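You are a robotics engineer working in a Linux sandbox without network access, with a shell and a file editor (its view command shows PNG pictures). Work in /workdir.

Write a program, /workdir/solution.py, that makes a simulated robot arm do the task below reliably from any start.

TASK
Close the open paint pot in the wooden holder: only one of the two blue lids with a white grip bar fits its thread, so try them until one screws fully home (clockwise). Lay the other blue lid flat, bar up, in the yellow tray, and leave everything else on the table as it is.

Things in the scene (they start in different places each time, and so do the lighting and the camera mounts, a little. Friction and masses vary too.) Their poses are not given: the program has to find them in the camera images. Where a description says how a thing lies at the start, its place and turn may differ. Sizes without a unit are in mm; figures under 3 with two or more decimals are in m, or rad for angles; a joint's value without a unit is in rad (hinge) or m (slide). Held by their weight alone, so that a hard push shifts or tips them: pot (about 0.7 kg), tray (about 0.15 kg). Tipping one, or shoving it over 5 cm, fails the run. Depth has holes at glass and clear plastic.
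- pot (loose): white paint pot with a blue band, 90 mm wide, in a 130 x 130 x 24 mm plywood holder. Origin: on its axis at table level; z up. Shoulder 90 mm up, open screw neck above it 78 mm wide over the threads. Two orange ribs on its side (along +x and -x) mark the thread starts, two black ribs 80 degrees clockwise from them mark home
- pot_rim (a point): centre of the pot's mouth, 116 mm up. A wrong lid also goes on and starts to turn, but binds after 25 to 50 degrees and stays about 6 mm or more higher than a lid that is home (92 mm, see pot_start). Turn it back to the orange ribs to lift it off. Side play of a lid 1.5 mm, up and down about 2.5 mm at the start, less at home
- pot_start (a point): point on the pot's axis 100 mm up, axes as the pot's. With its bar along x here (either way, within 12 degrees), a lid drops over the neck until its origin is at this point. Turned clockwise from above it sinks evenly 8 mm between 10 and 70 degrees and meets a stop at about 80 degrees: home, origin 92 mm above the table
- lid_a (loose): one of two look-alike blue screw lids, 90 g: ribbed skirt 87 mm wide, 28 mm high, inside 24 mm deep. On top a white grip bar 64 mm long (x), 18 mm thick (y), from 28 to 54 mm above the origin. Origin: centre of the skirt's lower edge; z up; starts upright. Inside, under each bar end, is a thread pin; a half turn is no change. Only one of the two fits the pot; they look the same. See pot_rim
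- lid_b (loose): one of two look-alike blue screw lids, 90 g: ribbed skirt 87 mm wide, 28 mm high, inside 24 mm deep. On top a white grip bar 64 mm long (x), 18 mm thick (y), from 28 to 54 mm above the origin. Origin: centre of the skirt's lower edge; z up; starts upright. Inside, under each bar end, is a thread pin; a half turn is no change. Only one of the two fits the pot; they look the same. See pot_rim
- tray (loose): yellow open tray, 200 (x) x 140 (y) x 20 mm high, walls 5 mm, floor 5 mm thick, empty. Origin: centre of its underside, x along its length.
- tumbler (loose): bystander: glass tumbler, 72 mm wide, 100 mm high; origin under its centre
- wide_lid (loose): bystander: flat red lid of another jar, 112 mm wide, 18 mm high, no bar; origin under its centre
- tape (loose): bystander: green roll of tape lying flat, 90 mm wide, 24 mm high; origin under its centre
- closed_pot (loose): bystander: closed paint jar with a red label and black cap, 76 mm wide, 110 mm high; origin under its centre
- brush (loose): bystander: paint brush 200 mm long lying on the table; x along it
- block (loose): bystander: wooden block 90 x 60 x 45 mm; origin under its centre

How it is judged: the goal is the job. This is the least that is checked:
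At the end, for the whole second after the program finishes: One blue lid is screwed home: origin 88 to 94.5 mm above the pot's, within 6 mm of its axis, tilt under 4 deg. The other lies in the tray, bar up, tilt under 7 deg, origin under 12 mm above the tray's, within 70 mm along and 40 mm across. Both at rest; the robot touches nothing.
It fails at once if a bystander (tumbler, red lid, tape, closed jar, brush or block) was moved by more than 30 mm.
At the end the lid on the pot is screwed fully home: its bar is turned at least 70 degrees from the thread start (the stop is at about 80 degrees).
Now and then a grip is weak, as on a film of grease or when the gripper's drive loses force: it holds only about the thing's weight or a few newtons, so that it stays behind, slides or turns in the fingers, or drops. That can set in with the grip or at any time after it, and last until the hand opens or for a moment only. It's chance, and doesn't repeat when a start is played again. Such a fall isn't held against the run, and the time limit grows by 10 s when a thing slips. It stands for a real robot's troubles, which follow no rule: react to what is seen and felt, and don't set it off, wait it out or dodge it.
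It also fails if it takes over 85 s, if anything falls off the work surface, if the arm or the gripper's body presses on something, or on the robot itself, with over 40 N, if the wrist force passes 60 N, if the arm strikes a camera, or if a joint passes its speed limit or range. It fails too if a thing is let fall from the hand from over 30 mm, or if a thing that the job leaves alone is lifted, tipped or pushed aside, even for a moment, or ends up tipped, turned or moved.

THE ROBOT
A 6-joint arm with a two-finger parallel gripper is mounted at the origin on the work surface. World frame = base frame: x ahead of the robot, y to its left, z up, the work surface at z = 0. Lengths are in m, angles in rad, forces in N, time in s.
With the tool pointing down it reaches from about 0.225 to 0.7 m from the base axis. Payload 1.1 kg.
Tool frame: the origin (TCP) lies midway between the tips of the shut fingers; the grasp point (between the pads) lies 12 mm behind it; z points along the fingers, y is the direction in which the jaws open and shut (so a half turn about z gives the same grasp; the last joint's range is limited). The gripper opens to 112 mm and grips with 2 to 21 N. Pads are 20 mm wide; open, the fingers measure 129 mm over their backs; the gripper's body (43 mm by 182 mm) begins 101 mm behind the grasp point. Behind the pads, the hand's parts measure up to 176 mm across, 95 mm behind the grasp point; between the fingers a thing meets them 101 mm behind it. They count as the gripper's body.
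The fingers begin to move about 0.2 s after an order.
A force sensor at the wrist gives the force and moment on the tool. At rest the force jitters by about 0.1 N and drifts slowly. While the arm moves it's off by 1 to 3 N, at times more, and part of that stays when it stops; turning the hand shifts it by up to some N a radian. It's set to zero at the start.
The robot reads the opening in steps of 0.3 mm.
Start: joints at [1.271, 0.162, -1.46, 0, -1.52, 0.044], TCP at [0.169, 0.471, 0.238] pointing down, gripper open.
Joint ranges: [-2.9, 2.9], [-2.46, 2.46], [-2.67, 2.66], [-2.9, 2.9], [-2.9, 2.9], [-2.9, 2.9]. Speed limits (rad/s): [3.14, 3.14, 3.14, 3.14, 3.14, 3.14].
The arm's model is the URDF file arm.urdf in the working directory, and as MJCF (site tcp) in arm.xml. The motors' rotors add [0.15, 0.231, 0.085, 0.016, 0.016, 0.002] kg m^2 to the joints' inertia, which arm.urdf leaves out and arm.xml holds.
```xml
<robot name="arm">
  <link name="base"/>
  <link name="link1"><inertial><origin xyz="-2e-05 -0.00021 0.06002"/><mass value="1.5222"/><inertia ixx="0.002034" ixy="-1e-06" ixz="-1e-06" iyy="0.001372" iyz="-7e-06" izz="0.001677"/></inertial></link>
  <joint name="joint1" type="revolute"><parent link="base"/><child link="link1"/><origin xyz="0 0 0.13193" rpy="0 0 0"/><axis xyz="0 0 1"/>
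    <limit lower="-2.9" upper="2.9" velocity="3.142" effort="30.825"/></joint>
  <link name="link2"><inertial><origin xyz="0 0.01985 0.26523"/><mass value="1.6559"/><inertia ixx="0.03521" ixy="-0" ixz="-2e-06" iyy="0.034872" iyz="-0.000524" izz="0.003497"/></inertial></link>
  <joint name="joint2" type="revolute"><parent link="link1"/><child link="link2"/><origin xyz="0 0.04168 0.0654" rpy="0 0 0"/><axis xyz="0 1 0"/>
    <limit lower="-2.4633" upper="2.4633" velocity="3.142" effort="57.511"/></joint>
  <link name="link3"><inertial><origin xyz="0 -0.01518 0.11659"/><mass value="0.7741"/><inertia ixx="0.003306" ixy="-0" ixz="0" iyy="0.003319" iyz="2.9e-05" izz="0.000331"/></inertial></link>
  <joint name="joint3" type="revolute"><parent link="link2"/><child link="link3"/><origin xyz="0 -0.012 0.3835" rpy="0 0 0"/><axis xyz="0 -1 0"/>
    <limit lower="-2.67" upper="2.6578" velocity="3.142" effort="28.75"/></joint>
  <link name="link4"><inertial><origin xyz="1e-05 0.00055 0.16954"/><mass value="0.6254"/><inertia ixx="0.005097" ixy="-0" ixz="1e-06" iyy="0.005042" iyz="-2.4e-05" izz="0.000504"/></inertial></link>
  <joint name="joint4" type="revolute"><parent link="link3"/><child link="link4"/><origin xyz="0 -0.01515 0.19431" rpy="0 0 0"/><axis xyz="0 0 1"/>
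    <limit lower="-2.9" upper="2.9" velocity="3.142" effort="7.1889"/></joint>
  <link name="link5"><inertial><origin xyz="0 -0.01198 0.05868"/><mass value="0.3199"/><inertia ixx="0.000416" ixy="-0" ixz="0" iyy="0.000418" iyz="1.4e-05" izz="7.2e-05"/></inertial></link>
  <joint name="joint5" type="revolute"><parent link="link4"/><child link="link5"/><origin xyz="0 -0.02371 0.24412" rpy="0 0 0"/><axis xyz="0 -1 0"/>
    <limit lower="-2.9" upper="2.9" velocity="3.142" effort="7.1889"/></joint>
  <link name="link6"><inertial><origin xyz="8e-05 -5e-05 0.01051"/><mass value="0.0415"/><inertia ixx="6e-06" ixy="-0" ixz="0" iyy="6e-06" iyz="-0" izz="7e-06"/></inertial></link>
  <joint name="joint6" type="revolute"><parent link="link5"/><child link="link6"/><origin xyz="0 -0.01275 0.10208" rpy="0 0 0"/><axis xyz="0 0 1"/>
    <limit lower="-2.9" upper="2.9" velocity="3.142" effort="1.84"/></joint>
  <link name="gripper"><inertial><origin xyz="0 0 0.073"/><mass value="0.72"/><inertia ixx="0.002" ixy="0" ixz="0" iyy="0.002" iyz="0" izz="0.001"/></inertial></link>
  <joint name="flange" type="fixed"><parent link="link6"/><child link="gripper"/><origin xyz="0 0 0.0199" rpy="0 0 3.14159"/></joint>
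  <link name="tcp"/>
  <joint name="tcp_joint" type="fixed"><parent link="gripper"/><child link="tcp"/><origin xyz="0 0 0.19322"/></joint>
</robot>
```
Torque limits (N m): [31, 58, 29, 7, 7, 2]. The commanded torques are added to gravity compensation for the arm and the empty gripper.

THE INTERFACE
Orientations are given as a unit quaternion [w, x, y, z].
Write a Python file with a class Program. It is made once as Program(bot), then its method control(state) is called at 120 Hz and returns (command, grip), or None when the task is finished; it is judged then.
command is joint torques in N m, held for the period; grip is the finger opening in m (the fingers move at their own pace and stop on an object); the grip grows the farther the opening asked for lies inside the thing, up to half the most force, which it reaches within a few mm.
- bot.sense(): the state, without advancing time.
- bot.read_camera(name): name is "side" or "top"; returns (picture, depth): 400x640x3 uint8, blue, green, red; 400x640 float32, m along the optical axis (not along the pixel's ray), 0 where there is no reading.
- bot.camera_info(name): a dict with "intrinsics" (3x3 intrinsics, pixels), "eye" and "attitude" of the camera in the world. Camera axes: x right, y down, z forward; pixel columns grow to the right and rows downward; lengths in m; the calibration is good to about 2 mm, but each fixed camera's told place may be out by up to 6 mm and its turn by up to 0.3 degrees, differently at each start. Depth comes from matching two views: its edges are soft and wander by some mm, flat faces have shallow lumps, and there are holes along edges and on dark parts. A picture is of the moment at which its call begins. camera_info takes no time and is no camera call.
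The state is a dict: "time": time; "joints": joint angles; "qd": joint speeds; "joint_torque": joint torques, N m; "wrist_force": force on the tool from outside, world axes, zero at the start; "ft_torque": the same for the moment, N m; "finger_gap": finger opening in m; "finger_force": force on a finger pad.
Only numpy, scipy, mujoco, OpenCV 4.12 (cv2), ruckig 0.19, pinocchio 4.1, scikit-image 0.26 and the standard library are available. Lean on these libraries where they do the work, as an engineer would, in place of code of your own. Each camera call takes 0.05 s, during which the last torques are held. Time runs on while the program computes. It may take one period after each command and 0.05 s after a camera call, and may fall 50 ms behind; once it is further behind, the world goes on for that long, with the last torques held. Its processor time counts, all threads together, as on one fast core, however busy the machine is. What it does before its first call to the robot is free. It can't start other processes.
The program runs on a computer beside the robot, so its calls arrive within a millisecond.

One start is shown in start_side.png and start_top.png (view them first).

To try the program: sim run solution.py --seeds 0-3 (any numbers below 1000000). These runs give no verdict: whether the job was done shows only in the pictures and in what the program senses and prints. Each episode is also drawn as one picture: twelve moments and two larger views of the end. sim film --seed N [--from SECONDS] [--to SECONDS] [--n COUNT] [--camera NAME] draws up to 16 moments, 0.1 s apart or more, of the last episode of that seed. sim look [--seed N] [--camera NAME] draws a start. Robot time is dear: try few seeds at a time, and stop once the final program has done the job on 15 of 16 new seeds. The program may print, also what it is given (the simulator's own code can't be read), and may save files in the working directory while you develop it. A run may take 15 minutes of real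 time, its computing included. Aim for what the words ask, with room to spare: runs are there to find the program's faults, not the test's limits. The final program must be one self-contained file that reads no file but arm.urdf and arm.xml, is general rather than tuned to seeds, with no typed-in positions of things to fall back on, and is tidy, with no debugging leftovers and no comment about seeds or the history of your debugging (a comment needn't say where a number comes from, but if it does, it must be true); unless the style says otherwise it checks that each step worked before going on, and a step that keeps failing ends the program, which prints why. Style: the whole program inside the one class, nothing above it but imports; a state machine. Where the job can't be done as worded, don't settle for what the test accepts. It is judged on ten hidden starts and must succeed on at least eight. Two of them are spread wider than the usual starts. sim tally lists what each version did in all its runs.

View /workdir/start_side.png

View /workdir/start_top.png

```bash
cd /workdir; ls -la; cat arm.xml; sim --help; nproc
```

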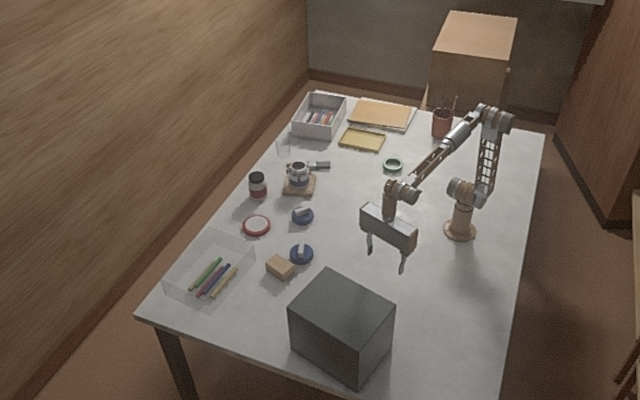

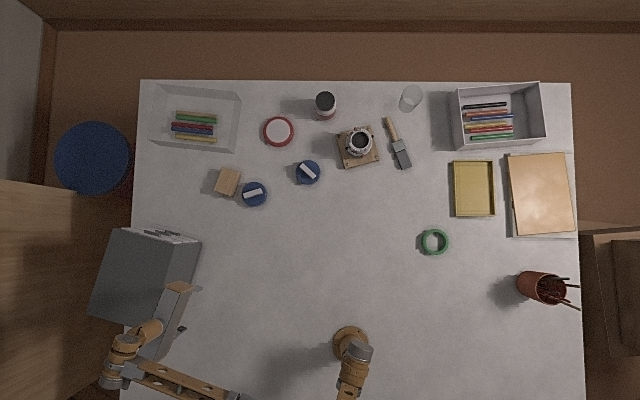

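```text
total 740
drwxr-xr-x  3 agent agent   4096 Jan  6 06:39 .
drwxr-xr-x 23 root  root    4096 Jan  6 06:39 ..
-rw-r--r--  1 agent agent   3012 Jan  1  1970 arm.urdf
-rw-r--r--  1 agent agent   2055 Jan  1  1970 arm.xml
drwxr-xr-x  2 agent agent   4096 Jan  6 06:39 pics
-rw-r--r--  1 agent agent 362090 Jan  1  1970 start_side.png
-rw-r--r--  1 agent agent 371624 Jan  1  1970 start_top.png
<mujoco model="arm">
  <compiler angle="radian" eulerseq="XYZ"/>
  <worldbody>
    <body name="link1" pos="0 0 0.13193" euler="0 0 0">
      <joint name="joint1" axis="0 0 1" range="-2.9 2.9" armature="0.15"/>
      <inertial pos="-2e-05 -0.00021 0.06002" mass="1.5222" fullinertia="0.002034 0.001372 0.001677 -1e-06 -1e-06 -7e-06"/>
      <body name="link2" pos="0 0.04168 0.0654" euler="0 0 0">
        <joint name="joint2" axis="0 1 0" range="-2.4633 2.4633" armature="0.231"/>
        <inertial pos="0 0.01985 0.26523" mass="1.6559" fullinertia="0.03521 0.034872 0.003497 -0 -2e-06 -0.000524"/>
        <body name="link3" pos="0 -0.012 0.3835" euler="0 0 0">
          <joint name="joint3" axis="0 -1 0" range="-2.67 2.6578" armature="0.0853"/>
          <inertial pos="0 -0.01518 0.11659" mass="0.7741" fullinertia="0.003306 0.003319 0.000331 -0 0 2.9e-05"/>
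          <body name="link4" pos="0 -0.01515 0.19431" euler="0 0 0">
            <joint name="joint4" axis="0 0 1" range="-2.9 2.9" armature="0.0164"/>
            <inertial pos="1e-05 0.00055 0.16954" mass="0.6254" fullinertia="0.005097 0.005042 0.000504 -0 1e-06 -2.4e-05"/>
            <body name="link5" pos="0 -0.02371 0.24412" euler="0 0 0">
              <joint name="joint5" axis="0 -1 0" range="-2.9 2.9" armature="0.016"/>
              <inertial pos="0 -0.01198 0.05868" mass="0.3199" fullinertia="0.000416 0.000418 7.2e-05 -0 0 1.4e-05"/>
              <body name="link6" pos="0 -0.01275 0.10208" euler="0 0 0">
                <joint name="joint6" axis="0 0 1" range="-2.9 2.9" armature="0.00227"/>
                <inertial pos="8e-05 -5e-05 0.01051" mass="0.0415" fullinertia="6e-06 6e-06 7e-06 -0 0 -0"/>
                <body name="gripper" pos="0 0 0.0199" euler="0 0 3.14159">
                  <inertial pos="0 0 0.073" mass="0.72" diaginertia="0.002 0.002 0.001"/>
                  <site name="tcp" pos="0 0 0.19322"/>
                </body>
              </body>
            </body>
          </body>
        </body>
      </body>
    </body>
  </worldbody>
</mujoco>usage: sim [-h] {run,look,film,tally} ...

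positional arguments:
  {run,look,film,tally}

options:
  -h, --help            show this help message and exit
4
```

```bash
cd /workdir; sim run --help; sim look --help; sim film --help; mkdir -p data; cat > cap.py <<'E'
import numpy as np, pickle, time, os
class Program:
    def __init__(s,bot):
        s.bot=bot; s.n=0; s.d={'side':[], 'top':[]}
        s.q0=np.array(bot.sense()['joints'])
    def control(s,st):
        s.n+=1
        if s.n==1: print(st)
        if s.n<=8:
            c=['side','top'][s.n%2]
            s.d[c].append(s.bot.read_camera(c))
            return np.zeros(6),0.112
        s.d['info']={c:s.bot.camera_info(c) for c in('side','top')}
        print(s.d['info'],st)
        k=len(os.listdir('data'))
        pickle.dump(s.d,open(f'data/c{k}.pkl','wb'))
        return None
E
sim run cap.py --seeds 0; ls data pics
```

```text
usage: sim run [-h] [--seeds SEEDS] [--film] program

positional arguments:
  program

options:
  -h, --help     show this help message and exit
  --seeds SEEDS
  --film
usage: sim look [-h] [--seed SEED] [--camera CAMERA]

options:
  -h, --help       show this help message and exit
  --seed SEED
  --camera CAMERA
usage: sim film [-h] [--seed SEED] [--from START] [--to STOP] [--n N]
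                [--camera CAMERA]

options:
  -h, --help       show this help message and exit
  --seed SEED
  --from START
  --to STOP
  --n N
  --camera CAMERA
seed 0: ran (1.77 s)
  peaks (forces smoothed over 0.04 s; joint_speed as a share of its limit): {'wrist_N': 0.8, 'joint_speed': 0.03}
  printed:
    {'time': 0.0, 'joints': array([ 1.27062213,  0.16460081, -1.46629669,  0.00285195, -1.517226  ,
            0.04372503]), 'qd': array([ 0.00180695, -0.00105945, -0.00362466, -0.00153477, -0.00301204,
           -0.00011967]), 'joint_torque': array([ 2.89718296e-03, -9.87387711e+00,  7.68295342e+00, -4.41356119e-01,
           -2.10153714e-02,  1.41163734e-03]), 'wrist_force': array([0., 0., 0.]), 'ft_torque': array([-5.86047481e-05, -8.24587528e-04,  4.98801571e-04]), 'finger_force': 0.0, 'finger_gap': 0.11173400000000001}
    {'side': {'intrinsics': array([[538.05665487,   0.        , 323.90009714],
           [  0.        , 538.05665487, 191.23884796],
           [  0.        ,   0.        ,   1.        ]]), 'eye': array([-0.12211961,  1.5561854 ,  1.49239717]), 'attitude': array([ 0.07962649, -0.19282576,  0.89001064, -0.40541202])}, 'top': {'intrinsics': array([[340.60947289,   0.        , 320.56756004],
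           [  0.        , 340.60947289, 200.47891895],
           [  0.        ,   0.        ,   1.        ]]), 'eye': array([0.39779546, 0.081935  , 1.22858478]), 'attitude': array([ 0.03600406, -0.70358562,  0.70869649, -0.03768634])}} {'time': 0.4667, 'joints': array([ 1.27065629,  0.16484442, -1.46667761,  0.00293998, -1.51724803,
            0.04372956]), 'qd': array([ 0.00096118, -0.00236464, -0.00096162, -0.00269424,  0.00025432,
            0.00212368]), 'joint_torque': array([ 3.77873231e-03, -9.99346600e+00,  7.76004634e+00, -3.78115646e-01,
           -1.06471554e-02,  8.17470659e-05]), 'wrist_force': array([-0.27059575, -0.13323433, -0.78691182]), 'ft_torque': array([-0.01140451,  0.01241441, -0.00248979]), 'finger_force': 0.0, 'finger_gap': 0.11173400000000001}
seed 0 drawn, picture: /workdir/pics/film_1_0.png
1 run
data:
c0.pkl

pics:
film_1_0.png
```

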